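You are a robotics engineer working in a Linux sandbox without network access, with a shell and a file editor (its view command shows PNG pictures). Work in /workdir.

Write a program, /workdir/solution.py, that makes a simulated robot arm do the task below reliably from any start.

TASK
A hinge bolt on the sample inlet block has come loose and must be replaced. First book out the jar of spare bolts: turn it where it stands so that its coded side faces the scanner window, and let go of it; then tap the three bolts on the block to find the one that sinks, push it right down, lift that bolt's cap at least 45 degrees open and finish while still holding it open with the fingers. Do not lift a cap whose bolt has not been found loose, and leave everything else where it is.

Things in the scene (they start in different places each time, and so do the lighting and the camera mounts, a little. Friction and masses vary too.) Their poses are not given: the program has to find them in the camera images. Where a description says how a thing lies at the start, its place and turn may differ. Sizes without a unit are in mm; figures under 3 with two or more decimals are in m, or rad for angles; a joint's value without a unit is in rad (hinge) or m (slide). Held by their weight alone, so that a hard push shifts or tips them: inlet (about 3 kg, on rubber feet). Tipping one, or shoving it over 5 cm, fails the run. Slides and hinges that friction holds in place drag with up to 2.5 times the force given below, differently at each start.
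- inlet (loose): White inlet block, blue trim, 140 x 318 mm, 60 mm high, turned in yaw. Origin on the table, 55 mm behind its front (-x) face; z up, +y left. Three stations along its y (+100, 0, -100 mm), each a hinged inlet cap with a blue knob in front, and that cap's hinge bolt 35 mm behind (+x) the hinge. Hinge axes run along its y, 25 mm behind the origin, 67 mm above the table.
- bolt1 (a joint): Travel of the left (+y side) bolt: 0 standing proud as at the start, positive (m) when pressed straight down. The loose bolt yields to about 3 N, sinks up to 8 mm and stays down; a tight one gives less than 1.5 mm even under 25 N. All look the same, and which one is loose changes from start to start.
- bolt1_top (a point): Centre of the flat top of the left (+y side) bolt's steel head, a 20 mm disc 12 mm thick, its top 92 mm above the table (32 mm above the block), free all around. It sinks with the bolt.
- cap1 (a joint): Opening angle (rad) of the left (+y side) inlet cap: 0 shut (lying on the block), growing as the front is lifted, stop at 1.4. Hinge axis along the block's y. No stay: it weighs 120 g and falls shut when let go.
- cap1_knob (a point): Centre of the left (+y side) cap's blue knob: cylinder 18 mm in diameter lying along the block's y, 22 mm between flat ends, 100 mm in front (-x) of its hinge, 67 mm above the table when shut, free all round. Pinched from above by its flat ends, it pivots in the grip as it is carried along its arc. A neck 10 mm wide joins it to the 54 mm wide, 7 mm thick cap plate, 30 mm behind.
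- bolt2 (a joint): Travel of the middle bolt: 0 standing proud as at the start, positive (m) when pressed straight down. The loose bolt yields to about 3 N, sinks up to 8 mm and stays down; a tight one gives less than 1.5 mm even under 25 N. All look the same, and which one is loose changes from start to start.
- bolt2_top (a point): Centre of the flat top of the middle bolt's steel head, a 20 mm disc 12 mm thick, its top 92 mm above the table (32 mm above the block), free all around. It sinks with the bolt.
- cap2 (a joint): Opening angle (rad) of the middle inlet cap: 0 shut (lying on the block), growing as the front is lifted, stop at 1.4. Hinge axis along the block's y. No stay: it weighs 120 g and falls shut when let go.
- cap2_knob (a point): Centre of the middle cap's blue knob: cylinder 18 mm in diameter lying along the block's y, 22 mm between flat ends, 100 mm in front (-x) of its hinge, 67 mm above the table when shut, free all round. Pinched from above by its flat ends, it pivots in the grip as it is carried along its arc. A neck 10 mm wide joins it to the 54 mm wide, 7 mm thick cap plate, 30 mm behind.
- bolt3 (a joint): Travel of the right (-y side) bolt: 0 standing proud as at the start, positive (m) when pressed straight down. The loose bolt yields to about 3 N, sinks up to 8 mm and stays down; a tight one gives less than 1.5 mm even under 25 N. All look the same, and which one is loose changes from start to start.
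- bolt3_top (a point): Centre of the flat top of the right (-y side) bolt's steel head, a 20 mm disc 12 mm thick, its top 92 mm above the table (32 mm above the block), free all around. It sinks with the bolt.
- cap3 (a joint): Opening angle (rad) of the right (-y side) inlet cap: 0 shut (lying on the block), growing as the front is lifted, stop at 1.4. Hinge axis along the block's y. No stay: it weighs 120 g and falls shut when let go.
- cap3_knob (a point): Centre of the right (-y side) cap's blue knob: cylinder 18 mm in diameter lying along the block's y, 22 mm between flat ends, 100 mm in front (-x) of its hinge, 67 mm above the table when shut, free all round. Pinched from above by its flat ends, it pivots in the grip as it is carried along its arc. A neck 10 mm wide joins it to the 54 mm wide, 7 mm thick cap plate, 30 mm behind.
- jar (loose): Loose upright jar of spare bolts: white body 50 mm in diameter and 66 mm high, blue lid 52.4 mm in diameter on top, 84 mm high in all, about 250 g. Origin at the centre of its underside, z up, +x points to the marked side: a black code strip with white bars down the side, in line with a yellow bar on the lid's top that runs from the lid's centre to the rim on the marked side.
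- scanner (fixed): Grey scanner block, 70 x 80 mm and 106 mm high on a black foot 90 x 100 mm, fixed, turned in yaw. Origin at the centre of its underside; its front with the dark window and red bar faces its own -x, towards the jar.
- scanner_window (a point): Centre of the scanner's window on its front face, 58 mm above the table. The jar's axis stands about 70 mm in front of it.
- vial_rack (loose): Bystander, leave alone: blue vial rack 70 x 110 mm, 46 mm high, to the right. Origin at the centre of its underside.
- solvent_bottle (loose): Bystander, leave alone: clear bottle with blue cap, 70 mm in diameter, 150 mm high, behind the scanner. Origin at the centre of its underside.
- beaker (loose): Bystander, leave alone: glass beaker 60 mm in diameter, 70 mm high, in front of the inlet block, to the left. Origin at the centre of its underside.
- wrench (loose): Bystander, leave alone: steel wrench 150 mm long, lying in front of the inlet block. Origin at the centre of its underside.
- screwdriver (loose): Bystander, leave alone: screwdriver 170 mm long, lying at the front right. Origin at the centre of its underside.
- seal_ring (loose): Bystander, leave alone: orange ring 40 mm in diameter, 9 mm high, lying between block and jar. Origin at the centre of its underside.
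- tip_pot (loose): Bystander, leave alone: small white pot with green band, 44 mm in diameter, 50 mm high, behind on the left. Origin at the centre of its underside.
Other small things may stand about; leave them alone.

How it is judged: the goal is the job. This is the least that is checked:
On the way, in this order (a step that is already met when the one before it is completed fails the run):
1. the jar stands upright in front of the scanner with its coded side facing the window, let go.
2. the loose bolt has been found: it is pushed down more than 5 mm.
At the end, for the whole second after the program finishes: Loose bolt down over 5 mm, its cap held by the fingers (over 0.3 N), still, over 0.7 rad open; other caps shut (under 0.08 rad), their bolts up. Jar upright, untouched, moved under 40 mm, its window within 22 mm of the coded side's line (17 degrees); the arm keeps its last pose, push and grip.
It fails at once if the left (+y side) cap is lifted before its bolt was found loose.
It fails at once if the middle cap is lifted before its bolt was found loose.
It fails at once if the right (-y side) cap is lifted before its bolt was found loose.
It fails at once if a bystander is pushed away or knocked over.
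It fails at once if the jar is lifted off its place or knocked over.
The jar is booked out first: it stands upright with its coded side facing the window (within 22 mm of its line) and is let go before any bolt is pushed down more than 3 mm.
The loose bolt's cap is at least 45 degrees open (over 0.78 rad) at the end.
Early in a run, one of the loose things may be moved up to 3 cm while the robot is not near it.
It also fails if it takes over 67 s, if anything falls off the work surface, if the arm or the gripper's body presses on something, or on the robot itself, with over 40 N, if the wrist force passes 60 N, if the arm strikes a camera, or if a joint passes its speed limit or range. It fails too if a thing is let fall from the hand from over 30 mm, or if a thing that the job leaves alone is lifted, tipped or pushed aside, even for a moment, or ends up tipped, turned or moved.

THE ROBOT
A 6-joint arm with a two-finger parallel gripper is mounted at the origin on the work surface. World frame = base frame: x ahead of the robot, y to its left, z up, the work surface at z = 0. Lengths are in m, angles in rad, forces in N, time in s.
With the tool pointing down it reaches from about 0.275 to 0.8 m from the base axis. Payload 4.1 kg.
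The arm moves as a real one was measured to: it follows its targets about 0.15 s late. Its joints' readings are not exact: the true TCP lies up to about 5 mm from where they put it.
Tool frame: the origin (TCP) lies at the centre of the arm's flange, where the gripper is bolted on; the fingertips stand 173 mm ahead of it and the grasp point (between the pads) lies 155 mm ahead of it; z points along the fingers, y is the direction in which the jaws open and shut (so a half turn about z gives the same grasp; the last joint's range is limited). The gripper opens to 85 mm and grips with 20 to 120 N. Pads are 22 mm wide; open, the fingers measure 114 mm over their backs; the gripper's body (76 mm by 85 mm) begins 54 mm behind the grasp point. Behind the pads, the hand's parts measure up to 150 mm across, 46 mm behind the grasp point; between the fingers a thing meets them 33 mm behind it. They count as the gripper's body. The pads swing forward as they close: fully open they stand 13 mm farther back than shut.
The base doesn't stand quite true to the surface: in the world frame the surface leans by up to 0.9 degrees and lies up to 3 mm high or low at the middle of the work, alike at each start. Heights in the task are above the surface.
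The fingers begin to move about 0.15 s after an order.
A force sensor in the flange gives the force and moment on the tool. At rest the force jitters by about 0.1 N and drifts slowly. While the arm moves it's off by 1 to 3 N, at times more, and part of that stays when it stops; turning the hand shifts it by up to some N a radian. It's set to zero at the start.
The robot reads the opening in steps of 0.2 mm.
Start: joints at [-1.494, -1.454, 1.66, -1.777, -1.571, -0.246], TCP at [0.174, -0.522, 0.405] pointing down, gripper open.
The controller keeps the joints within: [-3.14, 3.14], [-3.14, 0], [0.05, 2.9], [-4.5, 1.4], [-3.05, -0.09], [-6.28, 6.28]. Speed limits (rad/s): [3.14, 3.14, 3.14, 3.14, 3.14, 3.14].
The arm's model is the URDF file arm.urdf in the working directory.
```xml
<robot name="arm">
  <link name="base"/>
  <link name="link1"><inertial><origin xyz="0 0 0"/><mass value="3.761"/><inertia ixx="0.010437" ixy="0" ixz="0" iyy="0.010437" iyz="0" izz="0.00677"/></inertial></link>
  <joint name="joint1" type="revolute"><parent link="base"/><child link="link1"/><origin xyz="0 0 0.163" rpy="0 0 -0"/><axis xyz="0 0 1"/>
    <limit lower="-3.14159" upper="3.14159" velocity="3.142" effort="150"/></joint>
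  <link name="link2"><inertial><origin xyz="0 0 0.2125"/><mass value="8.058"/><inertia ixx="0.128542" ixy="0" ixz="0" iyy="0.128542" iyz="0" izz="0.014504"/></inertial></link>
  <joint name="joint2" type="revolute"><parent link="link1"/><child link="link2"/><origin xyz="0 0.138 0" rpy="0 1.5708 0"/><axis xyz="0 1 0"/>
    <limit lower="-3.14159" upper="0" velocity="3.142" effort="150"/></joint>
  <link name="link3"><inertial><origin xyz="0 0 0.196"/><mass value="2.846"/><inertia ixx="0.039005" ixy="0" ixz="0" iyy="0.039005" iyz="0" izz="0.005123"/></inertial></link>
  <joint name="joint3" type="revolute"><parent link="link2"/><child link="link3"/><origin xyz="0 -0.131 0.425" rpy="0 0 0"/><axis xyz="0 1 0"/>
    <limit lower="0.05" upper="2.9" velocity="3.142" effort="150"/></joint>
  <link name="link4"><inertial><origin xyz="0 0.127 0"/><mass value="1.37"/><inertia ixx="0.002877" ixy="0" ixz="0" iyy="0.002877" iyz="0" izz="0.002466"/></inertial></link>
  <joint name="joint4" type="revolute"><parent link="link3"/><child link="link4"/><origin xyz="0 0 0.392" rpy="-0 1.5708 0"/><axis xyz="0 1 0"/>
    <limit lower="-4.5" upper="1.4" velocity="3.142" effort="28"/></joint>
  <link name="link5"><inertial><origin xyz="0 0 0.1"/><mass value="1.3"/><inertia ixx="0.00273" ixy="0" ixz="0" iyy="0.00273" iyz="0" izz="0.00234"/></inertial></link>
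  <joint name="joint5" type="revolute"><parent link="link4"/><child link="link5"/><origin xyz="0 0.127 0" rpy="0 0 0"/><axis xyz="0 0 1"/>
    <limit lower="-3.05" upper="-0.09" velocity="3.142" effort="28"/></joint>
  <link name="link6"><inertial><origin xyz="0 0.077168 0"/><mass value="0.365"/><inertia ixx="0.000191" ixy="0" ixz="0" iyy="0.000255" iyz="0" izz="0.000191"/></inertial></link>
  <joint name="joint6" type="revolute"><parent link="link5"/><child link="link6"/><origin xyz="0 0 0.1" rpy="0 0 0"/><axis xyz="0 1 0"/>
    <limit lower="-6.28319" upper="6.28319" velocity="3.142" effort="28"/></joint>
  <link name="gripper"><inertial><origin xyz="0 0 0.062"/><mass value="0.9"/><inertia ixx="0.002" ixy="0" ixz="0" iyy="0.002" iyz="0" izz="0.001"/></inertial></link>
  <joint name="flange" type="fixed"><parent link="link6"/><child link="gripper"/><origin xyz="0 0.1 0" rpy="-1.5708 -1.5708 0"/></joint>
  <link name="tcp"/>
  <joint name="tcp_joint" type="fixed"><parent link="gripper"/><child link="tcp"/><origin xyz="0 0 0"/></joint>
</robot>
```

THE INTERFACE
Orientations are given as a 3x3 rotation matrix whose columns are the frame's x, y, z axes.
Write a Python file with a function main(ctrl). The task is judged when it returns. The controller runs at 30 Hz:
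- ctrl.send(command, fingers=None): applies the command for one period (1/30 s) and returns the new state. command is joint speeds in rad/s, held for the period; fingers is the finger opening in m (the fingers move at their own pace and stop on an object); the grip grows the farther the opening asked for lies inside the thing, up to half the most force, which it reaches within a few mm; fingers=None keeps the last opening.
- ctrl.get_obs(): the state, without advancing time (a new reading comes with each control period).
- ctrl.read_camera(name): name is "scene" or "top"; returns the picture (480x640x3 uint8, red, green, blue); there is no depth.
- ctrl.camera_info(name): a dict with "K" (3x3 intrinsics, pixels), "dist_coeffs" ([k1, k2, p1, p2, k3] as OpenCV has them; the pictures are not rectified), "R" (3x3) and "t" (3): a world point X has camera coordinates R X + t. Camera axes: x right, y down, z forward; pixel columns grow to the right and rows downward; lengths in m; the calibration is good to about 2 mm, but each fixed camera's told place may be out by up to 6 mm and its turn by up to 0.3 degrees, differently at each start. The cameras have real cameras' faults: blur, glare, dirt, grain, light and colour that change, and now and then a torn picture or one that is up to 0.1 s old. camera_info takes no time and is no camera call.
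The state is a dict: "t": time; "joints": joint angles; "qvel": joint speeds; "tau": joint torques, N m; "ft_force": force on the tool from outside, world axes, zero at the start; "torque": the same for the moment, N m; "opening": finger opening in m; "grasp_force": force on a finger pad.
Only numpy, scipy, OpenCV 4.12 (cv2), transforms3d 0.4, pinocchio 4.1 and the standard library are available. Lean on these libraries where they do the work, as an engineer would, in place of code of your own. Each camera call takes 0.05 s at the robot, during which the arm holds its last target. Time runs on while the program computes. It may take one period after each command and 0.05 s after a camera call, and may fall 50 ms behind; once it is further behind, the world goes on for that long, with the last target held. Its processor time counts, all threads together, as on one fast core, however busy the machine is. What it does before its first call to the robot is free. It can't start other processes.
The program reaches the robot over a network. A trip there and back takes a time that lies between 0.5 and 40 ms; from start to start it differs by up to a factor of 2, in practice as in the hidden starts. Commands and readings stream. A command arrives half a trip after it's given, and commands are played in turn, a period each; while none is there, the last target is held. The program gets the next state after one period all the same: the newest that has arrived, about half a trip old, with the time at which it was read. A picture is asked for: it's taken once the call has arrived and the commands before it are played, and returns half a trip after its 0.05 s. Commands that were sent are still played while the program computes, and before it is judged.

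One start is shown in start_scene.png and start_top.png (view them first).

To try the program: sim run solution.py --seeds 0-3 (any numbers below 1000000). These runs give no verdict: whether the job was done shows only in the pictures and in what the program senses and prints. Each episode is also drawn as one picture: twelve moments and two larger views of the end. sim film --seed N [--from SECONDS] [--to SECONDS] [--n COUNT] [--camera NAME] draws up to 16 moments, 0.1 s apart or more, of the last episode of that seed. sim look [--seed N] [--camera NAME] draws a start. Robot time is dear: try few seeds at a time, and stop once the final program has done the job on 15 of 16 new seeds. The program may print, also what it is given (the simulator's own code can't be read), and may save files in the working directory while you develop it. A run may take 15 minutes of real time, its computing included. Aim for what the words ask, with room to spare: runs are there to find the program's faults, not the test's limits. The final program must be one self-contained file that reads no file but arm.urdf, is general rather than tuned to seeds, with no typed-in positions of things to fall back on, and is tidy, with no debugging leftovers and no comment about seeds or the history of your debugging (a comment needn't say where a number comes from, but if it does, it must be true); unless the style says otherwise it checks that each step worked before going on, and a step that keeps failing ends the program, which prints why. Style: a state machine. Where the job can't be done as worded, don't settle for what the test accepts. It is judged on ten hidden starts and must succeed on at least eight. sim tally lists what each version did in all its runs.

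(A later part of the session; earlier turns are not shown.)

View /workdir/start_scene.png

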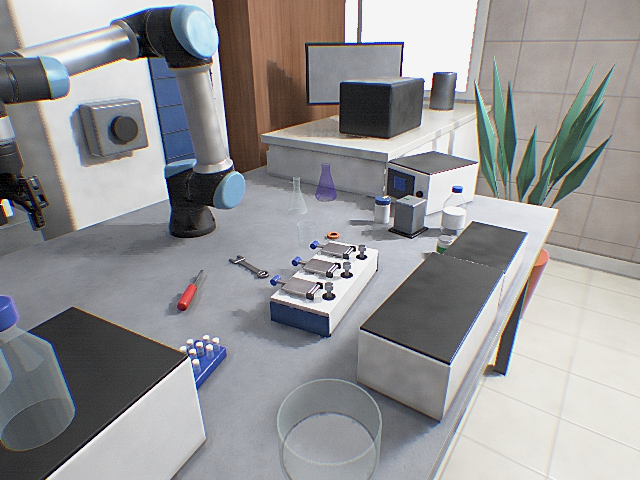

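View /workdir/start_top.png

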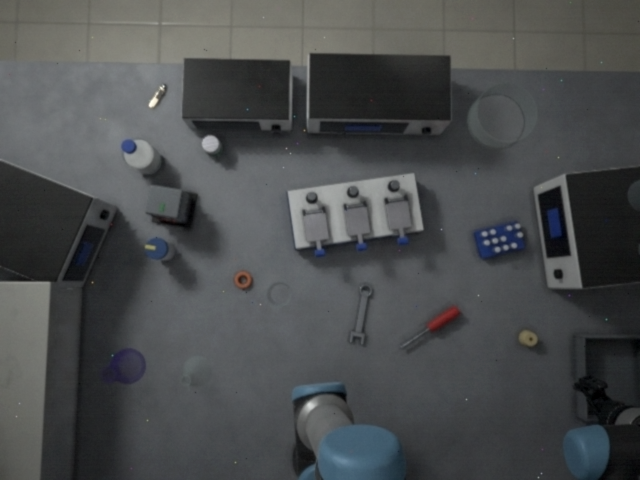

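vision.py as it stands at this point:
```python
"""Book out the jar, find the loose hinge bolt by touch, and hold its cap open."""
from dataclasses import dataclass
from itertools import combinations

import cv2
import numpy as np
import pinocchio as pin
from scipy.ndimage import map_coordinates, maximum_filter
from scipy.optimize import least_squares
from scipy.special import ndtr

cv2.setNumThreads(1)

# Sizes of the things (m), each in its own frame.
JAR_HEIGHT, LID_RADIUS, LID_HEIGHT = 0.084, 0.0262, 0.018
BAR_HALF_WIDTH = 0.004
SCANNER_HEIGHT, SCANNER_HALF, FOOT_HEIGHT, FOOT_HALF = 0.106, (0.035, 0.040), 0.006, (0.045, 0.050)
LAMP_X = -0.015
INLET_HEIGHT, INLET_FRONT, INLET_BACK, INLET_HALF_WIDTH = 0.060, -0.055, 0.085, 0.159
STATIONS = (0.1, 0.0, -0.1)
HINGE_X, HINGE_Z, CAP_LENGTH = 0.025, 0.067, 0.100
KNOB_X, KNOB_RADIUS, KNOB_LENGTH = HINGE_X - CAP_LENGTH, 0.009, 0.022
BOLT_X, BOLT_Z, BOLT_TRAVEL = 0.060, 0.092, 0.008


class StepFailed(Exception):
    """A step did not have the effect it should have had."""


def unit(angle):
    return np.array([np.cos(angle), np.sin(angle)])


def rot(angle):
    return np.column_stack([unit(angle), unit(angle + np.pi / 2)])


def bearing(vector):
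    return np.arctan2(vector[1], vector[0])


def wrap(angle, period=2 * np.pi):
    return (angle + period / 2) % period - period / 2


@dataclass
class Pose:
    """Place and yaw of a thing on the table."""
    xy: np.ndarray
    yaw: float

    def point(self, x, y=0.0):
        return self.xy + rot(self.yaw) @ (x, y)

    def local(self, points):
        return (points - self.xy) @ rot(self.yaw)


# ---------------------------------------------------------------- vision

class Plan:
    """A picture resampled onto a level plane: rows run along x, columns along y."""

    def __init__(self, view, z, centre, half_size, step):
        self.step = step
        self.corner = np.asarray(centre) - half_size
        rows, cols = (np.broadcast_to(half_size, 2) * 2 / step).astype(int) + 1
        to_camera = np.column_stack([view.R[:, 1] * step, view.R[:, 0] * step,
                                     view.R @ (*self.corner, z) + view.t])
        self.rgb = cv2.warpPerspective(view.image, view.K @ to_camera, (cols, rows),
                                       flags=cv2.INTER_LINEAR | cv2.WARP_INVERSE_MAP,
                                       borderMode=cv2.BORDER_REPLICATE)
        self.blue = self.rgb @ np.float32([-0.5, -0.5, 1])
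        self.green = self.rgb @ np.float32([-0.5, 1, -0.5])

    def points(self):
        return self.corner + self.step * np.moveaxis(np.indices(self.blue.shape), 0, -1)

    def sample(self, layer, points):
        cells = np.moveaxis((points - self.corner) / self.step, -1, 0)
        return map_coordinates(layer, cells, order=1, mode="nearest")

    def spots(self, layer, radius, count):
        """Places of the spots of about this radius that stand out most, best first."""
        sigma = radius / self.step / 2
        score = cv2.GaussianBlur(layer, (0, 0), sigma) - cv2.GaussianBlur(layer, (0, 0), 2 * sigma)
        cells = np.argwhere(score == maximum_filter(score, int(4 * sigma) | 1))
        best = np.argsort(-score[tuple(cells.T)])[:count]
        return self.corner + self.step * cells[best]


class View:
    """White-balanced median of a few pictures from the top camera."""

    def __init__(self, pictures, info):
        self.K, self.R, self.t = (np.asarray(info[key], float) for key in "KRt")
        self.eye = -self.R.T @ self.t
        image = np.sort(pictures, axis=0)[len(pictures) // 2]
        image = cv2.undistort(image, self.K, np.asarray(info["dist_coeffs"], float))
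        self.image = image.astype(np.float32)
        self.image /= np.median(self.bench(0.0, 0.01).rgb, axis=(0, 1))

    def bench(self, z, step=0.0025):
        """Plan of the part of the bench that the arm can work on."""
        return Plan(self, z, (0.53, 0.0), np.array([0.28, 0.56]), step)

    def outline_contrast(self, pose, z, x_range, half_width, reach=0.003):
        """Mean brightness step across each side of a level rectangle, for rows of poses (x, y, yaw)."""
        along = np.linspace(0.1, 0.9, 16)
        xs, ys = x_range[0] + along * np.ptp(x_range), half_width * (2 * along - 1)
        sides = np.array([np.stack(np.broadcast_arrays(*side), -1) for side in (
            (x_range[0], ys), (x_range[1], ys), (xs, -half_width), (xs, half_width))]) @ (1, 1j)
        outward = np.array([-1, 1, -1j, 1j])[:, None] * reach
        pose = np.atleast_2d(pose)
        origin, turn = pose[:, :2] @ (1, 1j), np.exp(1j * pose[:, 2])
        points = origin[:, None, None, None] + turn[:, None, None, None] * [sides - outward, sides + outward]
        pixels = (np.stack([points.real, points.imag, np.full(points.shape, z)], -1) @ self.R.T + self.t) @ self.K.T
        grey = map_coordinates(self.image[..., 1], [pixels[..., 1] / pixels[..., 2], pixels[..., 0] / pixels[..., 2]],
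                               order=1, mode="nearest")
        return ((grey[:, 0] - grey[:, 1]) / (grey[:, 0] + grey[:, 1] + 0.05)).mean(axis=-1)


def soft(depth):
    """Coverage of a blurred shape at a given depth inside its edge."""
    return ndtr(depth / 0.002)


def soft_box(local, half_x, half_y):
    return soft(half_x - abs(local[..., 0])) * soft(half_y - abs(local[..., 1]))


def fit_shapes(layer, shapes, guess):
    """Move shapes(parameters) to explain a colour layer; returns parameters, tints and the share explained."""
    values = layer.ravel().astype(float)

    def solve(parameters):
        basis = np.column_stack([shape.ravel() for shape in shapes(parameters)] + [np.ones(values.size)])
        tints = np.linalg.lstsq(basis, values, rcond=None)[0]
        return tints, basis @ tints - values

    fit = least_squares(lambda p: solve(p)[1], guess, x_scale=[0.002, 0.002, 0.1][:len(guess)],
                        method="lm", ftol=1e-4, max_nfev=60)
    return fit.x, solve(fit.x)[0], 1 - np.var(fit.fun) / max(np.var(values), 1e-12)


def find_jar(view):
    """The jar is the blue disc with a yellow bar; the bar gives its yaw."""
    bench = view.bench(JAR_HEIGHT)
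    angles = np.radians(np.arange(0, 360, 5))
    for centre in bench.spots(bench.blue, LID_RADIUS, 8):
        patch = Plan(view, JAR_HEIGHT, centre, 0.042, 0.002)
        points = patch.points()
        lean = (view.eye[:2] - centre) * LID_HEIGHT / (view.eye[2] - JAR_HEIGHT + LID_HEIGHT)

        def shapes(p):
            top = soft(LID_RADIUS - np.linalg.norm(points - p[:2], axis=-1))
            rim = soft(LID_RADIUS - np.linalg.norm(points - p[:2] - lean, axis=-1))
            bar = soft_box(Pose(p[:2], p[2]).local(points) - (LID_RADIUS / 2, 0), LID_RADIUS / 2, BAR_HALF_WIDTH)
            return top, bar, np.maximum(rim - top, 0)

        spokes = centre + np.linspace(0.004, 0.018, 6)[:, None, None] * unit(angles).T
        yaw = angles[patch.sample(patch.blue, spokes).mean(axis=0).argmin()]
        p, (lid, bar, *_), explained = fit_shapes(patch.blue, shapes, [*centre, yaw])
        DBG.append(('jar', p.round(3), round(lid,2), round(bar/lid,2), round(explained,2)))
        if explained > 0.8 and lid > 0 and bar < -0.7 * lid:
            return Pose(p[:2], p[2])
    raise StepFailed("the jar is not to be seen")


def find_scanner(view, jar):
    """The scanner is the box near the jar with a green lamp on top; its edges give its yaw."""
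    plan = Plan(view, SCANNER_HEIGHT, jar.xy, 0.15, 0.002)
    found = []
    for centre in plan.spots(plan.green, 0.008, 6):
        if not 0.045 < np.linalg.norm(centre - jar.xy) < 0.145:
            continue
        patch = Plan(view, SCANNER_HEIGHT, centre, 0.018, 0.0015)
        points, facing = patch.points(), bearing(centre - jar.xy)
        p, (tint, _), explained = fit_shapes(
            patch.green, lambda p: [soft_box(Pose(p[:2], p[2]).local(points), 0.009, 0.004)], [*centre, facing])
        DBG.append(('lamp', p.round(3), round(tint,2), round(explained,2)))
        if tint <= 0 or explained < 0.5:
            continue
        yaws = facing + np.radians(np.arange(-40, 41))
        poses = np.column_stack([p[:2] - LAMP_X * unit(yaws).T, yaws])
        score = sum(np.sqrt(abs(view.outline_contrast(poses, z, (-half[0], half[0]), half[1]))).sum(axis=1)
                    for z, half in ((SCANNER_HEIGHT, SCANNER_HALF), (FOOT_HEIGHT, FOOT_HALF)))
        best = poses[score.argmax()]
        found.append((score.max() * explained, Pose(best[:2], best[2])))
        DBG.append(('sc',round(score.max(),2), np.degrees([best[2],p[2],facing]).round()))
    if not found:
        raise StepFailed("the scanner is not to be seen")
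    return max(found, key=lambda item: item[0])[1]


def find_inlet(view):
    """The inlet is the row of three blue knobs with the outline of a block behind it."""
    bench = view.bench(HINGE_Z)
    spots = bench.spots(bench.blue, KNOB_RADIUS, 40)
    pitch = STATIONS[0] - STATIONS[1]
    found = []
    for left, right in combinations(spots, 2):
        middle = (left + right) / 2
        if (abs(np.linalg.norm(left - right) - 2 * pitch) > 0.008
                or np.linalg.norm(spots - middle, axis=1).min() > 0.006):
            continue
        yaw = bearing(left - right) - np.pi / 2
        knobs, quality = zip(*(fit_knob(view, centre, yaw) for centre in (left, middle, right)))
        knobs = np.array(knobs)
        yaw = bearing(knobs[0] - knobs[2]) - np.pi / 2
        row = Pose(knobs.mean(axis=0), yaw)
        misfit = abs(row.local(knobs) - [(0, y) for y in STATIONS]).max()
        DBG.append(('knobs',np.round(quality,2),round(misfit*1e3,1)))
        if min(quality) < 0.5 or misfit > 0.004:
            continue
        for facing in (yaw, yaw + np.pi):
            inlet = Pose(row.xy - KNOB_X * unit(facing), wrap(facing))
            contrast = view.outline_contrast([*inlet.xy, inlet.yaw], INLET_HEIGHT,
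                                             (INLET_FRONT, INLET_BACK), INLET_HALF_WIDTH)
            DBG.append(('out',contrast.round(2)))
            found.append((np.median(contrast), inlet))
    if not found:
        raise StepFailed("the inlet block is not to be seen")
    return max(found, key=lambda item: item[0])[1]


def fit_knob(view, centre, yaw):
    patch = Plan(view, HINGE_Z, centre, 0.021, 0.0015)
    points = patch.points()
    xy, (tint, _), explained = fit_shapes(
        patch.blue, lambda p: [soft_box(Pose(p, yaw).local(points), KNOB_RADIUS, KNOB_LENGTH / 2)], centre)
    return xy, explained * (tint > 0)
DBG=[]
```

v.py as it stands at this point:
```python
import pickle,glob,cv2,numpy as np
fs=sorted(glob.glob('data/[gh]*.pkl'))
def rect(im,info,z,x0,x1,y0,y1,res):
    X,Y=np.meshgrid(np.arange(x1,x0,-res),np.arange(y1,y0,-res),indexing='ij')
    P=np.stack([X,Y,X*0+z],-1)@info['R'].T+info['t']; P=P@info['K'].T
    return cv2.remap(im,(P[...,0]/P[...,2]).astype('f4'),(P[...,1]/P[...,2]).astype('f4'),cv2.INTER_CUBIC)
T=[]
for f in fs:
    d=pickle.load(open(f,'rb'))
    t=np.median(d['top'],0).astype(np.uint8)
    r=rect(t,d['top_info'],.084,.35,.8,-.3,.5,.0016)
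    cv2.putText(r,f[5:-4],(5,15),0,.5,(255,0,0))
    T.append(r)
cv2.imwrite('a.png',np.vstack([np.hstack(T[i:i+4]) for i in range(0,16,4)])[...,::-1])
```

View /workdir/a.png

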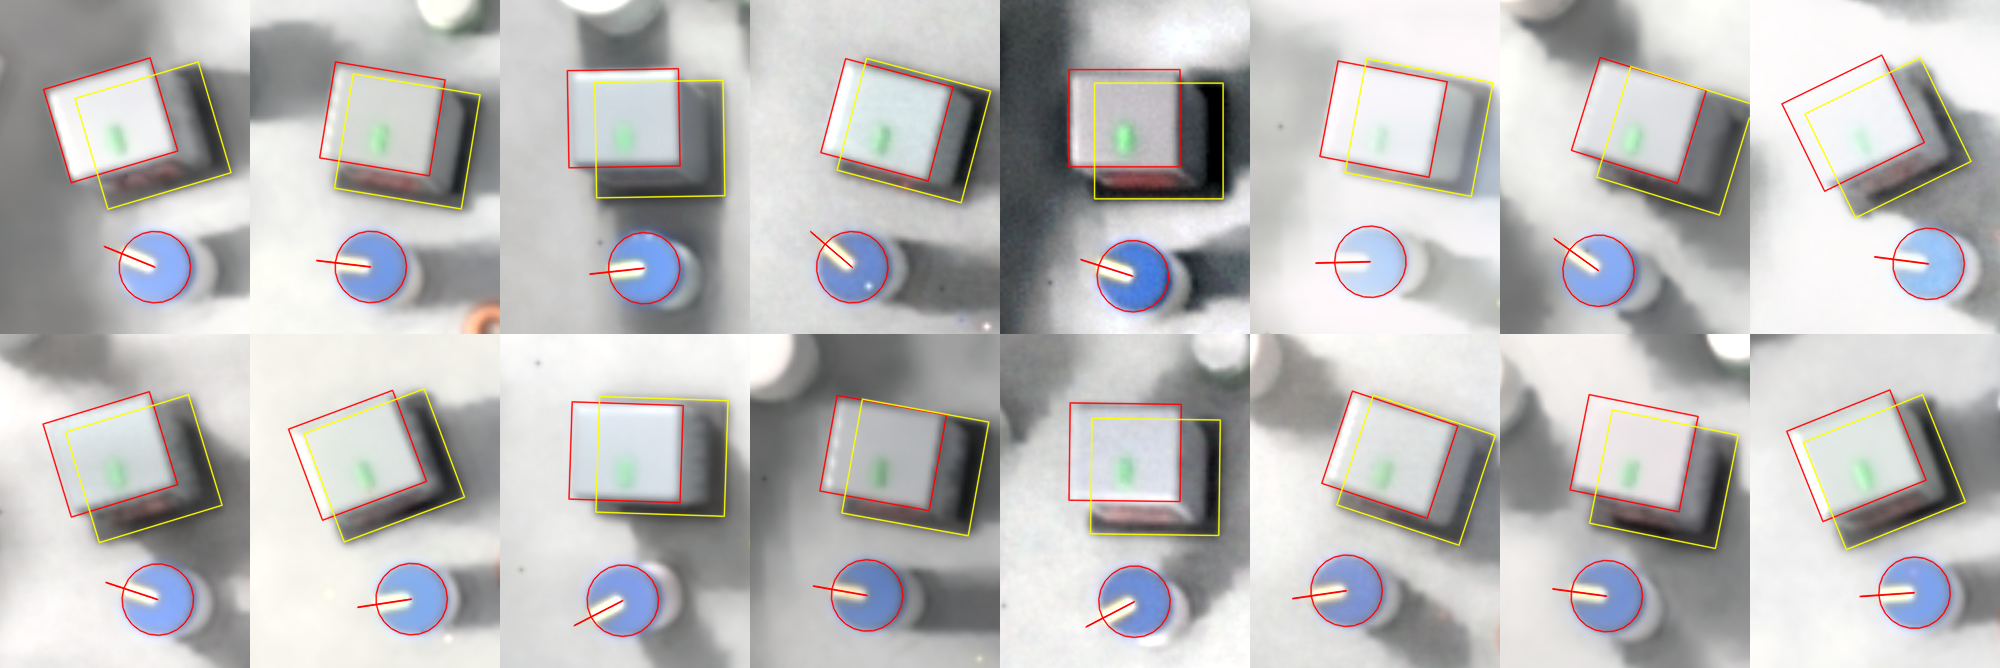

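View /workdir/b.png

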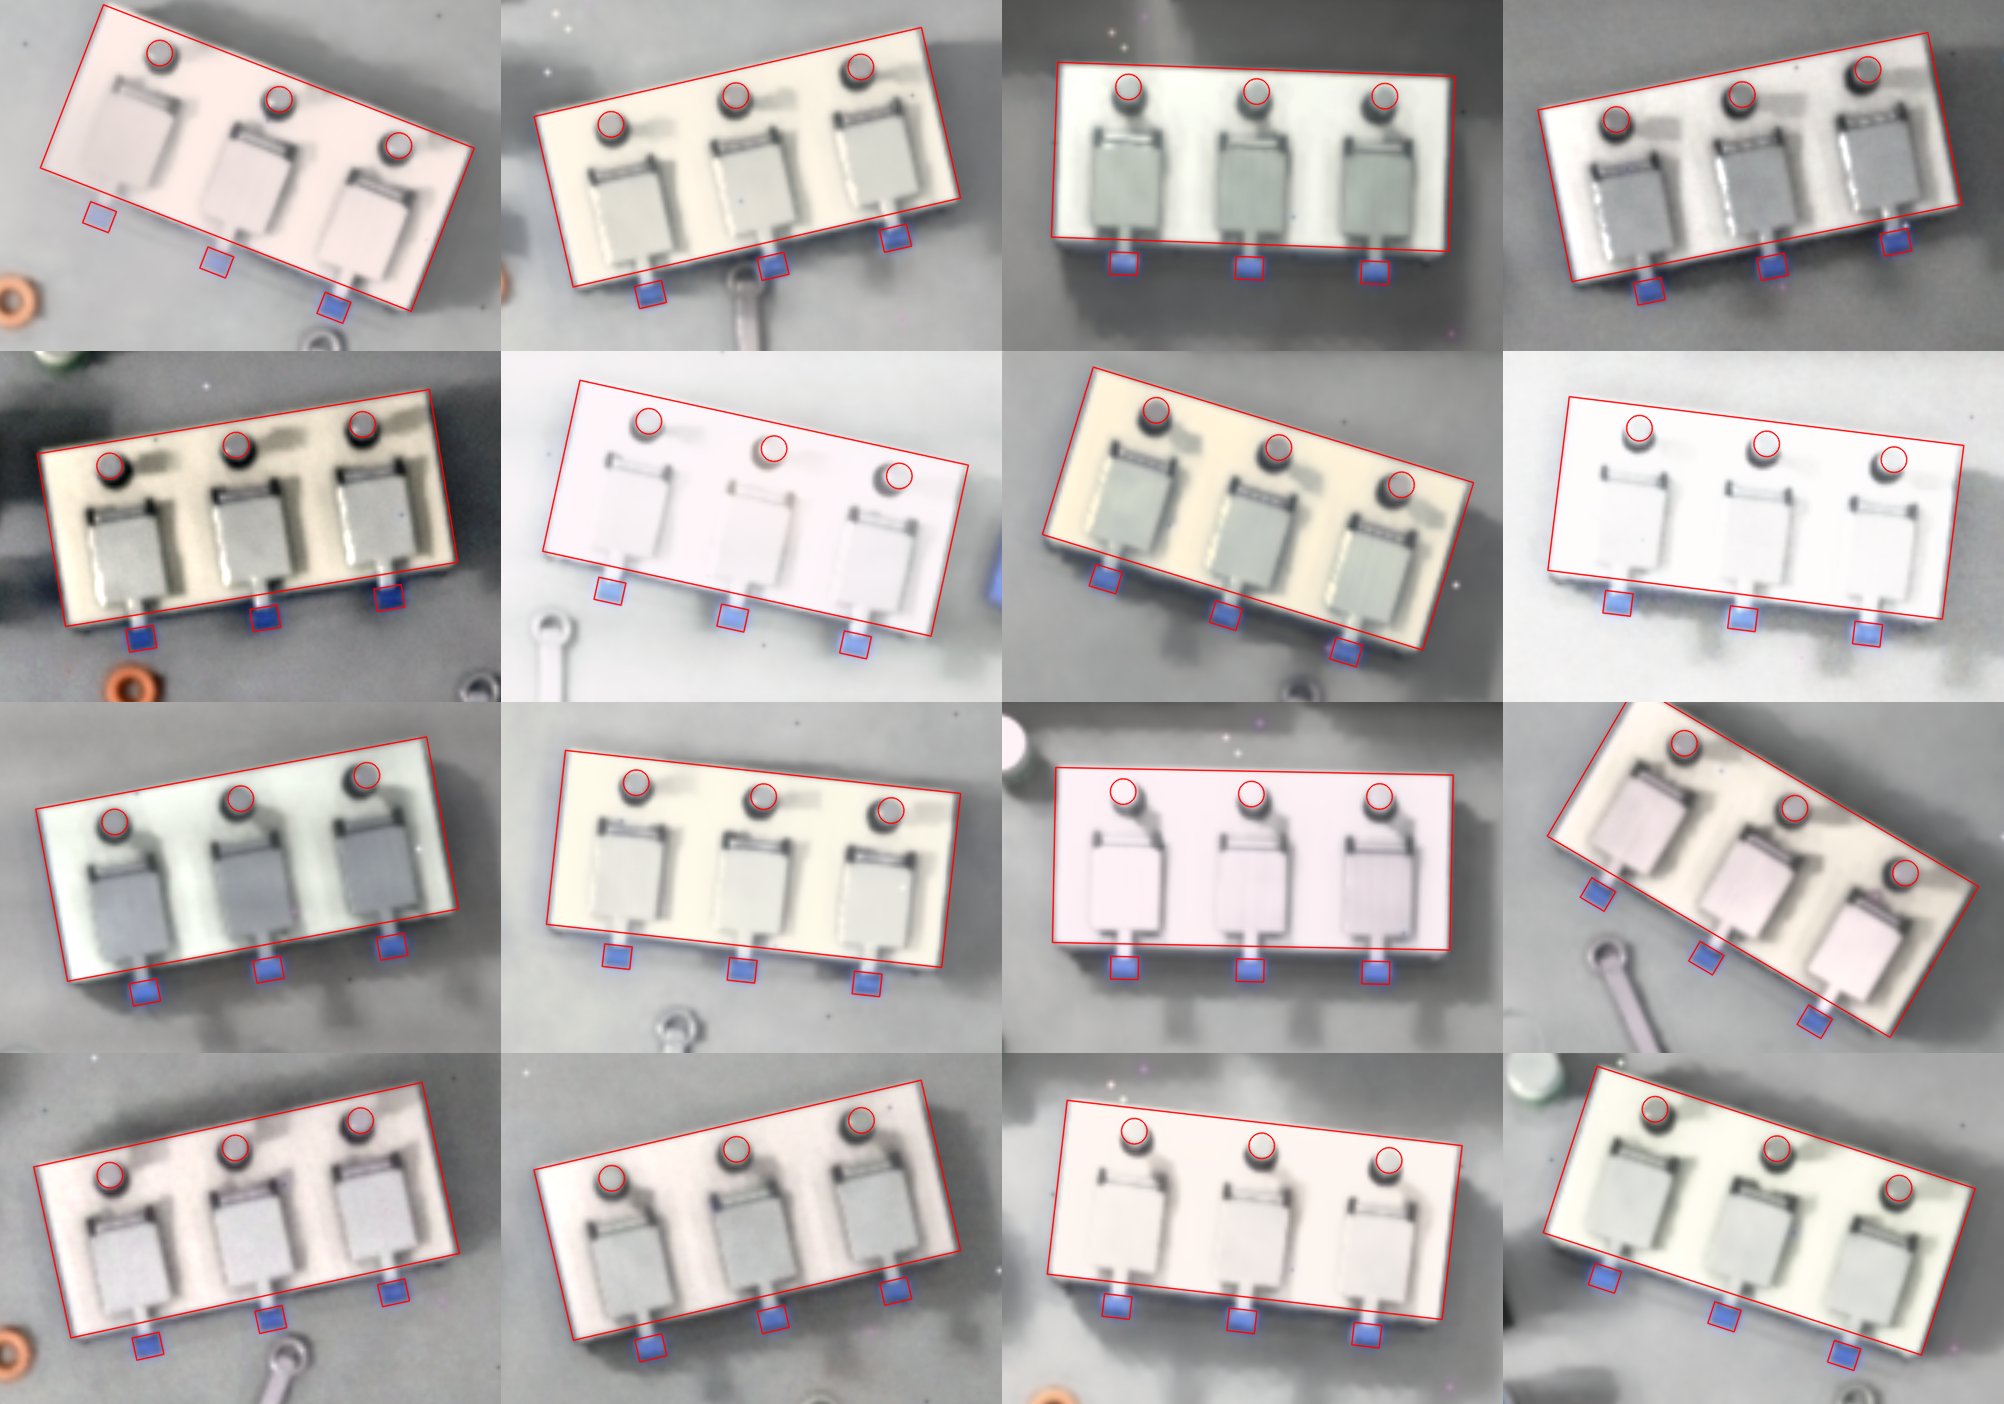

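```bash
cd /workdir; python3 - <<'E'
s=open('vision.py').read()
s=''.join(l for l in s.splitlines(True) if 'DBG' not in l)
s=s.replace("explained > 0.8 and","explained > 0.72 and")
s=s.replace("found.append((score.max() * explained,","found.append((score.max() * tint,")
s=s.replace("knobs, quality = zip(","knobs, tints = zip(").replace("if min(quality) < 0.5 or misfit","if min(tints) <= 0 or misfit")
s=s.replace("found.append((np.median(contrast), inlet))","found.append((np.median(contrast) * min(tints), inlet))")
s=s.replace("    return xy, explained * (tint > 0)","    return xy, tint if explained > 0.5 else 0.0")
s=s.replace('''def fit_knob(view, centre, yaw):
''','''def fit_knob(view, centre, yaw):
    """Place and blueness of a knob; blueness 0 if there is none."""
''')
s=s.replace('''

class StepFailed''','''
# The robot.
PERIOD = 1 / 30
LAG = 0.2                   # by which arm and fingers trail their orders
TIP = 0.173                 # flange to shut fingertips
PAD_HALF_WIDTH = 0.011
FULLY_OPEN = 0.085
MAX_JOINT_SPEED = 2.5
UP = np.array([0.0, 0.0, 1.0])

# The plan. Heights are those of the shut fingertips.
TRAVEL_Z, CLEAR_Z, JAR_GRIP_Z = 0.22, 0.135, 0.060
PLACE_ERROR = 0.012         # allowance for camera and arm calibration together
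BUMP_FORCE, FEEL_FORCE, TAP_FORCE, PUSH_FORCE = 15.0, 4.0, 12.0, 18.0
JAR_RELEASE, KNOB_STRADDLE = 0.068, 0.052
AIM_TOLERANCE = 0.009       # window's distance from the coded side's line
MIN_SINK = 0.0055
CAP_ANGLE = 1.0
MAX_FAILURES, TIME_LIMIT = 3, 64.0


class StepFailed''',1)
s+='''

# ---------------------------------------------------------------- motion

class Arm:
    """Moves the downward hand. A pose is (x, y, z) of the shut fingertips and a yaw square to the jaws."""

    def __init__(self, ctrl, model):
        self.ctrl, self.model, self.data = ctrl, model, model.createData()
        self.frame = model.getFrameId("tcp")
        self.state = ctrl.get_obs()
        self.q = np.array(self.state["joints"])
        self.target = self.pose_at(self.q)
        self.fingers = FULLY_OPEN

    def pose_at(self, q):
        pin.framesForwardKinematics(self.model, self.data, np.asarray(q))
        flange = self.data.oMf[self.frame]
        return np.append(flange.translation + TIP * flange.rotation[:, 2], bearing(flange.rotation[:, 0]))

    def position(self):
        return self.pose_at(self.state["joints"])[:3]

    def force(self):
        return np.asarray(self.state["ft_force"])

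    def joints_for(self, pose):
        rotation = pin.rpy.rpyToMatrix(np.pi, 0.0, pose[3])
        q = self.q.copy()
        for _ in range(3):
            jacobian = pin.computeFrameJacobian(self.model, self.data, q, self.frame, pin.LOCAL_WORLD_ALIGNED)
            flange = pin.updateFramePlacement(self.model, self.data, self.frame)
            error = np.r_[pose[:3] + TIP * UP - flange.translation, pin.log3(rotation @ flange.rotation.T)]
            q += np.linalg.solve(jacobian, error)
        return q

    def step(self, pose):
        speeds = np.clip((self.joints_for(pose) - self.q) / PERIOD, -MAX_JOINT_SPEED, MAX_JOINT_SPEED)
        self.q += speeds * PERIOD
        self.target = np.array(pose)
        self.state = self.ctrl.send(speeds, fingers=self.fingers)

    def wait(self, seconds=LAG):
        """Hold the pose; returns the mean force over the last part of the wait."""
        forces = []
        for _ in range(round(seconds / PERIOD)):
            self.step(self.target)
            forces.append(self.force())
        return np.mean(forces[-3:], axis=0)

    def follow(self, path, seconds, limit=BUMP_FORCE):
        """Run smoothly along path(0..1); on an unexpected force, step back and fail."""
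        rest, trail = self.force(), [self.target]
        count = max(round(seconds / PERIOD), 1)
        for u in np.arange(1, count + 1) / count:
            self.step(path(u ** 3 * (10 - 15 * u + 6 * u * u)))
            trail.append(self.target)
            if np.linalg.norm(self.force() - rest) > limit:
                for pose in trail[::-3][1:5]:
                    self.step(pose)
                self.wait()
                raise StepFailed("the hand bumped into something")

    def move(self, xy=None, z=None, yaw=None, speed=0.35, limit=BUMP_FORCE):
        """Straight move at a mean speed; what is not given stays as it is."""
        start, goal = self.target.copy(), self.target.copy()
        for part, value in ((slice(0, 2), xy), (2, z), (3, yaw)):
            if value is not None:
                goal[part] = value
        distance, turn = np.linalg.norm((goal - start)[:3]), abs(goal[3] - start[3])
        seconds = max(distance / speed, np.sqrt(4 * distance), turn / 1.1, 0.2)
        self.follow(lambda s: start + s * (goal - start), seconds, limit)

    def swing(self, xy, z, yaw):
        """Long move round the base, drawing in and rising early."""
        start = self.target.copy()
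        angle, sweep = bearing(start), wrap(bearing(xy) - bearing(start))
        radii = np.linalg.norm(start[:2]), np.linalg.norm(xy)

        def path(s):
            early = 1 - (1 - s) ** 3
            return np.r_[np.interp(early, (0, 1), radii) * unit(angle + s * sweep),
                         start[2] + s * (z - start[2]) + 0.2 * early * (1 - s), start[3] + s * (yaw - start[3])]

        self.follow(path, max(abs(sweep) / 0.9, abs(yaw - start[3]) / 1.1, 1.0), limit=2 * BUMP_FORCE)

    def nearest_yaw(self, yaw):
        """The yaw with the same grasp that is nearest to the present one."""
        return self.target[3] + wrap(yaw - self.target[3], np.pi)

    def touch(self, direction, distance, force, speed=0.012):
        """Creep along a direction until it is resisted with this force; eases off and returns where that was."""
        rest, start = self.wait(1.5 * LAG), self.target.copy()
        line = np.append(direction, 0.0)
        for gone in np.arange(speed * PERIOD, distance + speed * LAG, speed * PERIOD):
            self.step(start + gone * line)
            if (rest - self.force()) @ direction > force:
                contact = self.position()
                self.step(start + ((contact - start[:3]) @ direction - 0.001) * line)
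                return contact
        raise StepFailed("the fingers met nothing where they should have")

    def set_fingers(self, opening, rate=None):
        """Order an opening, at once or at a given rate, and wait until the fingers have stopped."""
        while rate and abs(opening - self.fingers) > rate * PERIOD:
            self.fingers += np.sign(opening - self.fingers) * rate * PERIOD
            self.step(self.target)
        self.fingers = opening
        self.wait()
        for _ in range(15):
            before = self.state["opening"]
            self.wait(0.1)
            if abs(self.state["opening"] - before) < 0.0003:
                break

    def holds(self, width):
        return abs(self.state["opening"] - width) < 0.004 and self.state["grasp_force"] > 3.0


# ---------------------------------------------------------------- the job

def jaw_swing(gap, half_span, half_thickness=0.014):
    """How far the jaws may turn from parallel to a wall that stands a gap away from their axis."""
    share = max(gap, 0.0) / np.hypot(half_span, half_thickness)
    if share >= 1:
        return np.pi / 2
    return max(np.arcsin(share) - np.arctan2(half_thickness, half_span), 0.2)


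class Job:
    """State machine: each state does and checks one step, and returns the next state."""

    def __init__(self, ctrl, model):
        self.ctrl, self.arm = ctrl, Arm(ctrl, model)
        self.jar = self.scanner = self.inlet = None
        self.bolt_heights = self.loose = self.bolt_z = self.knob = None

    def run(self):
        recovery = {self.inspect_jar: self.back_off_jar, self.grip_jar: self.back_off_jar,
                    self.turn_jar: self.back_off_jar, self.release_jar: self.back_off_jar,
                    self.locate_inlet: self.back_off_inlet, self.tap_bolts: self.back_off_inlet,
                    self.push_bolt: self.back_off_inlet, self.feel_knob: self.back_off_inlet,
                    self.grip_knob: self.back_off_inlet, self.lift_cap: self.lower_cap,
                    self.hold_cap: self.lower_cap}
        state, failures = self.survey, Counter()
        while state:
            if self.arm.state["t"] > TIME_LIMIT:
                print(f"Stopped before {state.__name__}: out of time.")
                return
            try:
                state = state()
            except StepFailed as reason:
                failures[state] += 1
                if failures[state] == MAX_FAILURES:
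                    print(f"Stopped: {state.__name__} keeps failing: {reason}.")
                    return
                self.report(f"{state.__name__} failed: {reason}")
                state = recovery.get(state, state)

    def report(self, text):
        print(f"{self.arm.state['t']:5.1f} s  {text}")

    def look(self):
        return View([self.ctrl.read_camera("top") for _ in range(5)], self.ctrl.camera_info("top"))

    def lookout(self):
        """A place for the hand near the jar from which the arm hides neither jar nor inlet."""
        xy = self.jar.xy - (0.15, 0.0)
        return xy * max(1.0, 0.33 / np.linalg.norm(xy))

    def window(self):
        return self.scanner.point(-SCANNER_HALF[0])

    def jar_turn(self):
        """The turn that is due, the part of it that one grip can make, and the hand's yaw for that grip."""
        due = wrap(bearing(self.window() - self.jar.xy) - self.jar.yaw)
        gap = -self.scanner.local(self.jar.xy)[0] - SCANNER_HALF[0] - PLACE_ERROR
        before, after = jaw_swing(gap, 0.066), jaw_swing(gap, 0.056)
        turn = np.clip(due, -before - after, before + after)
        return due, turn, self.scanner.yaw - turn * before / (before + after)

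    # The jar.

    def survey(self):
        view = self.look()
        self.jar = find_jar(view)
        self.scanner = find_scanner(view, self.jar)
        self.arm.swing(self.lookout(), TRAVEL_Z, self.arm.nearest_yaw(self.scanner.yaw) + self.jar_turn()[2] - self.scanner.yaw)
        return self.inspect_jar

    def inspect_jar(self):
        self.arm.wait()
        self.jar = find_jar(self.look())
        ahead, aside = self.jar.local(self.window())
        self.report(f"jar {np.degrees(self.jar_turn()[0]):+.0f} deg from the window, line off by {aside * 1e3:+.0f} mm")
        return self.locate_inlet if ahead > 0 and abs(aside) < AIM_TOLERANCE else self.grip_jar

    def grip_jar(self):
        arm = self.arm
        arm.fingers = FULLY_OPEN
        arm.move(self.jar.xy, CLEAR_Z, arm.nearest_yaw(self.jar_turn()[2]))
        arm.move(z=JAR_HEIGHT + 0.005)
        arm.move(z=JAR_GRIP_Z, speed=0.04, limit=8.0)
        arm.set_fingers(2 * LID_RADIUS - 0.002, rate=0.04)
        if not arm.holds(2 * LID_RADIUS):
            raise StepFailed("the lid is not between the fingers")
        return self.turn_jar

    def turn_jar(self):
        self.arm.move(yaw=self.arm.target[3] + self.jar_turn()[1], limit=2 * BUMP_FORCE)
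        self.arm.wait()
        if not self.arm.holds(2 * LID_RADIUS):
            raise StepFailed("the lid slipped out of the fingers")
        return self.release_jar

    def release_jar(self):
        self.arm.set_fingers(JAR_RELEASE, rate=0.04)
        if self.arm.state["opening"] < JAR_RELEASE - 0.004:
            raise StepFailed("the fingers did not open")
        return self.back_off_jar

    def back_off_jar(self):
        arm = self.arm
        if arm.fingers < JAR_RELEASE:
            arm.set_fingers(JAR_RELEASE)
        arm.move(z=max(CLEAR_Z, arm.target[2]), limit=2 * BUMP_FORCE)
        arm.move(self.lookout(), TRAVEL_Z, arm.nearest_yaw(self.scanner.yaw))
        return self.inspect_jar

    # The bolts.

    def locate_inlet(self):
        self.inlet = find_inlet(self.look())
        self.report(f"inlet at {self.inlet.xy.round(3)}, yaw {np.degrees(self.inlet.yaw):+.0f} deg")
        return self.tap_bolts if self.loose is None else self.push_bolt

    def go_over_inlet(self, xy):
        arm = self.arm
        arm.move(self.inlet.point(KNOB_X, STATIONS[0]), TRAVEL_Z - 0.04, arm.nearest_yaw(self.inlet.yaw))
        arm.move(xy, BOLT_Z + 0.03)

    def press_bolt(self, station, top, margin, force):
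        """Press on a bolt whose top is within a margin of this height; returns the height at which it resists."""
        arm, xy = self.arm, self.inlet.point(BOLT_X, STATIONS[station])
        arm.fingers = 0.0
        if arm.target[2] > CLEAR_Z:
            arm.move(xy, CLEAR_Z, arm.nearest_yaw(self.inlet.yaw))
        arm.move(xy, top + margin + 0.003)
        height = arm.touch(-UP, 2 * margin + BOLT_TRAVEL + 0.005, force)[2]
        arm.move(z=max(top, height) + 0.008, limit=4 * BUMP_FORCE)
        return height

    def tap_bolts(self):
        heights = [self.press_bolt(0, BOLT_Z, PLACE_ERROR, TAP_FORCE)]
        heights.append(self.press_bolt(1, heights[0] + BOLT_TRAVEL / 2, 0.007, TAP_FORCE))
        heights.append(self.press_bolt(2, max(heights), 0.004, TAP_FORCE))
        self.report(f"bolts resist at {np.round(np.array(heights) * 1e3, 1)} mm")
        lowest = int(np.argmin(heights))
        level = np.polyfit(np.delete(STATIONS, lowest), np.delete(heights, lowest), 1)
        top = np.polyval(level, STATIONS[lowest])
        if abs(level[0]) > 0.03 or not 0.004 < top - heights[lowest] < BOLT_TRAVEL + 0.003:
            raise StepFailed("the taps do not show two tight bolts and a loose one")
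        self.loose, self.bolt_z = lowest, top
        return self.push_bolt

    def push_bolt(self):
        sunk = self.bolt_z - self.press_bolt(self.loose, self.bolt_z, 0.003, PUSH_FORCE)
        self.report(f"bolt {self.loose + 1} is loose and stands {sunk * 1e3:.1f} mm below the others")
        if not MIN_SINK < sunk < BOLT_TRAVEL + 0.003:
            raise StepFailed("the loose bolt is not right down")
        return self.feel_knob

    def back_off_inlet(self):
        arm = self.arm
        if arm.target[2] < CLEAR_Z:
            arm.set_fingers(KNOB_STRADDLE if arm.fingers else 0.0)
            arm.move(z=CLEAR_Z, limit=4 * BUMP_FORCE)
        arm.move(self.lookout(), TRAVEL_Z)
        arm.wait()
        return self.locate_inlet

    # The cap.

    def feel_knob(self):
        """Straddle the knob, then place it exactly by touching the block's front and one of its flat ends."""
        arm, inlet = self.arm, self.inlet
        back, left = (np.append(unit(inlet.yaw + turn), 0.0) for turn in (0, np.pi / 2))
        knob_z = self.bolt_z - BOLT_Z + HINGE_Z
        arm.fingers = KNOB_STRADDLE
        arm.move(inlet.point(KNOB_X - 0.004, STATIONS[self.loose]), self.bolt_z + 0.010)
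        arm.move(z=knob_z - 0.018, speed=0.05, limit=8.0)
        front = arm.touch(back, 0.028, FEEL_FORCE)
        arm.move((front - (INLET_FRONT - KNOB_X - PAD_HALF_WIDTH) * back)[:2], knob_z - 0.014, limit=4 * BUMP_FORCE)
        play = (arm.state["opening"] - KNOB_LENGTH) / 2
        self.knob = arm.touch(left, 2 * play, FEEL_FORCE) - play * left
        offset = inlet.local(self.knob[:2]) - (KNOB_X, STATIONS[self.loose])
        self.report(f"knob felt {np.round(offset * 1e3, 1)} mm from where it was seen")
        return self.grip_knob

    def grip_knob(self):
        self.arm.move(self.knob[:2], limit=4 * BUMP_FORCE)
        self.arm.set_fingers(KNOB_LENGTH - 0.002, rate=0.05)
        if not self.arm.holds(KNOB_LENGTH):
            raise StepFailed("the knob is not between the fingers")
        self.knob = self.arm.target.copy()
        return self.lift_cap

    def cap_arc(self, angle):
        """The hand's pose when it holds the cap open by this angle."""
        return self.knob + CAP_LENGTH * np.r_[(1 - np.cos(angle)) * unit(self.inlet.yaw), np.sin(angle), 0.0]

    def lift_cap(self):
        self.arm.follow(lambda s: self.cap_arc(s * CAP_ANGLE), 2.5, limit=2 * BUMP_FORCE)
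        return self.hold_cap

    def hold_cap(self):
        self.arm.wait(0.6)
        if not self.arm.holds(KNOB_LENGTH):
            raise StepFailed("the knob slipped out of the fingers")
        angle = np.arcsin((self.arm.position()[2] - self.knob[2]) / CAP_LENGTH)
        self.report(f"done: holding cap {self.loose + 1} open by {np.degrees(angle):.0f} deg")

    def lower_cap(self):
        angle = np.arcsin(np.clip((self.arm.target[2] - self.knob[2]) / CAP_LENGTH, 0, 1))
        if self.arm.holds(KNOB_LENGTH):
            self.arm.follow(lambda s: self.cap_arc((1 - s) * angle), 2.0, limit=3 * BUMP_FORCE)
        return self.back_off_inlet


def main(ctrl):
    Job(ctrl, pin.buildModelFromUrdf("arm.urdf")).run()
'''
s=s.replace("from dataclasses","from collections import Counter\nfrom dataclasses")
open('solution.py','w').write(s)
E
cat > mkdev.sh <<'E'
# dev.py = solution.py + recorder
cp solution.py dev.py; cat >> dev.py <<'F'

_main=main
def main(ctrl):
    import pickle
    class Rec:
        def __init__(s): s.log=[]; s.pics=[]; s.job=None
        def send(s,c,fingers=None):
            o=ctrl.send(c,fingers=fingers); s.log.append((o,s.job.arm.target.copy(),fingers)); return o
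        def get_obs(s): return ctrl.get_obs()
        def camera_info(s,n): return ctrl.camera_info(n)
        def read_camera(s,n):
            im=ctrl.read_camera(n); s.pics.append(im); return im
    r=Rec(); r.job=Job(r,pin.buildModelFromUrdf("arm.urdf"))
    try: r.job.run()
    finally:
        info=ctrl.camera_info('top'); k=int(abs(info['t'][0])*1e8)%100000
        r.job.arm.wait(1.0)
        end={n:ctrl.read_camera(n) for n in ('top','scene')}
        print('log',k)
        pickle.dump(dict(log=r.log,pics=r.pics,top_info=info,scene_info=ctrl.camera_info('scene'),end=end,inlet=r.job.inlet and (r.job.inlet.xy,r.job.inlet.yaw),loose=r.job.loose),open(f'data/run{k}.pkl','wb'))
F
E
sh mkdev.sh; python3 tv.py solution | cut -c1-120
cat > fake.py <<'E'
import pickle,glob,numpy as np,solution as S,pinocchio as pin
for f in sorted(glob.glob('data/[gh]*.pkl'))[:16]:
    d=pickle.load(open(f,'rb'))
    class C:
        q=np.array([-1.494,-1.454,1.66,-1.777,-1.571,-0.246]);t=0;m=0;Q=[]
        def get_obs(s): return dict(t=s.t,joints=s.q.copy(),ft_force=np.zeros(3),opening=.052,grasp_force=10)
        def send(s,c,fingers=None): s.q=s.q+c/30;s.t+=1/30;s.m=max(s.m,abs(c).max());s.Q.append(s.q);return s.get_obs()
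        def read_camera(s,n): return d[n][0]
        def camera_info(s,n): return d[n+'_info']
    c=C();j=S.Job(c,pin.buildModelFromUrdf('arm.urdf'));j.report=lambda t:0
    j.survey();j.grip_jar();j.turn_jar();j.back_off_jar();j.locate_inlet();j.arm.move(j.inlet.point(.06,.1),.135,j.arm.nearest_yaw(j.inlet.yaw))
    print(round(c.t,1),round(c.m,2),np.degrees(j.jar_turn()).round(),np.min(c.Q,0).round(1),np.max(c.Q,0).round(1),abs(j.arm.position()-j.arm.target[:3]).max().round(5))
E
python3 fake.py
```

```text
data/g0_11768.pkl [0.03 0.07 0.   0.01] jar in scanner [-107.8    5.8] turn -51 [ 0.54  -0.031] -21
data/g1_11941.pkl [0.04 0.06 0.03 0.03] jar in scanner [-105.3   -4.3] turn -93 [ 0.584 -0.06 ] 13
data/g2_12326.pkl [0.03 0.11 0.   0.01] jar in scanner [-106.5   -7. ] turn -95 [ 0.618 -0.019] -2
data/g3_12514.pkl [0.03 0.1  0.01 0.01] jar in scanner [-110.3    1.9] turn -64 [ 0.568 -0.119] 11
data/h18371.pkl [0.02 0.1  0.01 0.02] jar in scanner [-111.9   -0.2] turn -72 [0.575 0.078] 9
data/h19456.pkl [0.02 0.07 0.03 0.01] jar in scanner [-104.2   -3.8] turn -102 [ 0.5  -0.19] -12
data/h24981.pkl [0.03 0.01 0.   0.04] jar in scanner [-112.4    2.7] turn -71 [ 0.575 -0.123] -17
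data/h32320.pkl [0.04 0.04 0.02 0.01] jar in scanner [-112.1   -0.2] turn -57 [ 0.611 -0.119] -7
data/h35068.pkl [0.02 0.06 0.01 0.01] jar in scanner [-107.9    2.5] turn -55 [ 0.53  -0.113] 10
data/h39211.pkl [0.04 0.09 0.02 0.01] jar in scanner [-109.4    3.3] turn -78 [ 0.536 -0.124] -6
data/h48277.pkl [0.04 0.1  0.01 0.01] jar in scanner [-108.2    5. ] turn -119 [0.637 0.074] -1
data/h55461.pkl [0.02 0.09 0.02 0.02] jar in scanner [-103.4   -1.1] turn -90 [ 0.511 -0.083] -30
data/h62804.pkl [0.03 0.09 0.01 0.01] jar in scanner [-105.3   -3. ] turn -118 [ 0.562 -0.026] 12
data/h6650.pkl [0.04 0.1  0.02 0.01] jar in scanner [-103.5    3.9] turn -117 [ 0.559 -0.062] 13
data/h67954.pkl [0.04 0.09 0.   0.01] jar in scanner [-103.3    4.9] turn -94 [0.603 0.003] -7
data/h90285.pkl [0.03 0.08 0.02 0.01] jar in scanner [-104.6    1.3] turn -72 [0.59  0.007] -18
9.7 2.09 [-56. -56.  36.] [-1.5 -1.6  1.6 -2.2 -1.6 -0.2] [ 0.6 -1.2  1.9 -1.6 -1.6  0.8] 0.0
9.6 2.08 [-89. -89.  21.] [-1.5 -1.7  1.6 -2.2 -1.6 -0.4] [ 0.3 -1.2  1.9 -1.6 -1.6  1.4] 0.0
10.1 2.05 [-90. -90.  33.] [-1.5 -1.6  1.4 -2.2 -1.6 -0.2] [ 0.5 -1.1  1.8 -1.6 -1.6  1.4] 0.0
9.7 2.09 [-66. -66.  12.] [-1.5 -1.9  1.7 -2.3 -1.6 -0.4] [ 0.5 -1.3  2.1 -1.5 -1.6  1.3] 0.0
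9.5 2.08 [-72. -72.  29.] [-1.5 -1.6  1.5 -2.2 -1.6 -0.2] [ 0.5 -1.1  1.8 -1.6 -1.6  1.1] 0.0
10.7 2.05 [-92. -92.  22.] [-1.5 -1.8  1.6 -2.2 -1.6 -0.2] [ 0.7 -1.3  2.1 -1.5 -1.6  1.7] 0.0
10.0 2.06 [-73. -73.  13.] [-1.5 -1.5  1.5 -2.1 -1.6 -0.2] [ 0.6 -1.1  1.8 -1.6 -1.6  1.5] 0.0
9.5 2.5 [-57. -57.  48.] [-1.5 -1.8  1.4 -2.2 -1.6 -0.2] [ 0.4 -1.1  2.  -1.5 -1.6  3.6] 0.0
9.4 2.07 [-57. -57.  38.] [-1.5 -1.7  1.6 -2.2 -1.6 -0.4] [ 0.5 -1.3  2.  -1.5 -1.6  0.7] 0.0
9.8 2.37 [-81. -81.  52.] [-1.5 -2.   1.7 -2.3 -1.6 -0.2] [ 0.3 -1.3  2.2 -1.5 -1.6  3.8] 0.0
11.4 2.05 [-123. -123.   44.] [-1.5 -1.8  1.3 -2.3 -1.6 -0.3] [ 0.7 -1.   2.1 -1.5 -1.6  1.9] 0.0
10.1 2.04 [-89. -89.  27.] [-1.5 -1.7  1.6 -2.2 -1.6 -0.2] [ 0.5 -1.2  2.  -1.5 -1.6  1.5] 0.0
10.5 2.06 [-116. -116.   39.] [-1.5 -1.6  1.6 -2.2 -1.6 -0.4] [ 0.4 -1.2  1.9 -1.6 -1.6  1.6] 0.0
10.5 2.04 [-120. -113.   28.] [-1.5 -1.7  1.6 -2.2 -1.6 -0.4] [ 0.4 -1.2  1.9 -1.5 -1.6  1.8] 0.0
9.9 2.08 [-98. -98.  29.] [-1.5 -1.5  1.4 -2.1 -1.6 -0.2] [ 0.4 -1.1  1.8 -1.6 -1.6  1.5] 0.0
9.6 2.47 [-73. -73.  50.] [-1.5 -1.9  1.4 -2.3 -1.6 -0.2] [ 0.3 -1.1  2.1 -1.5 -1.6  3.7] 0.0
```

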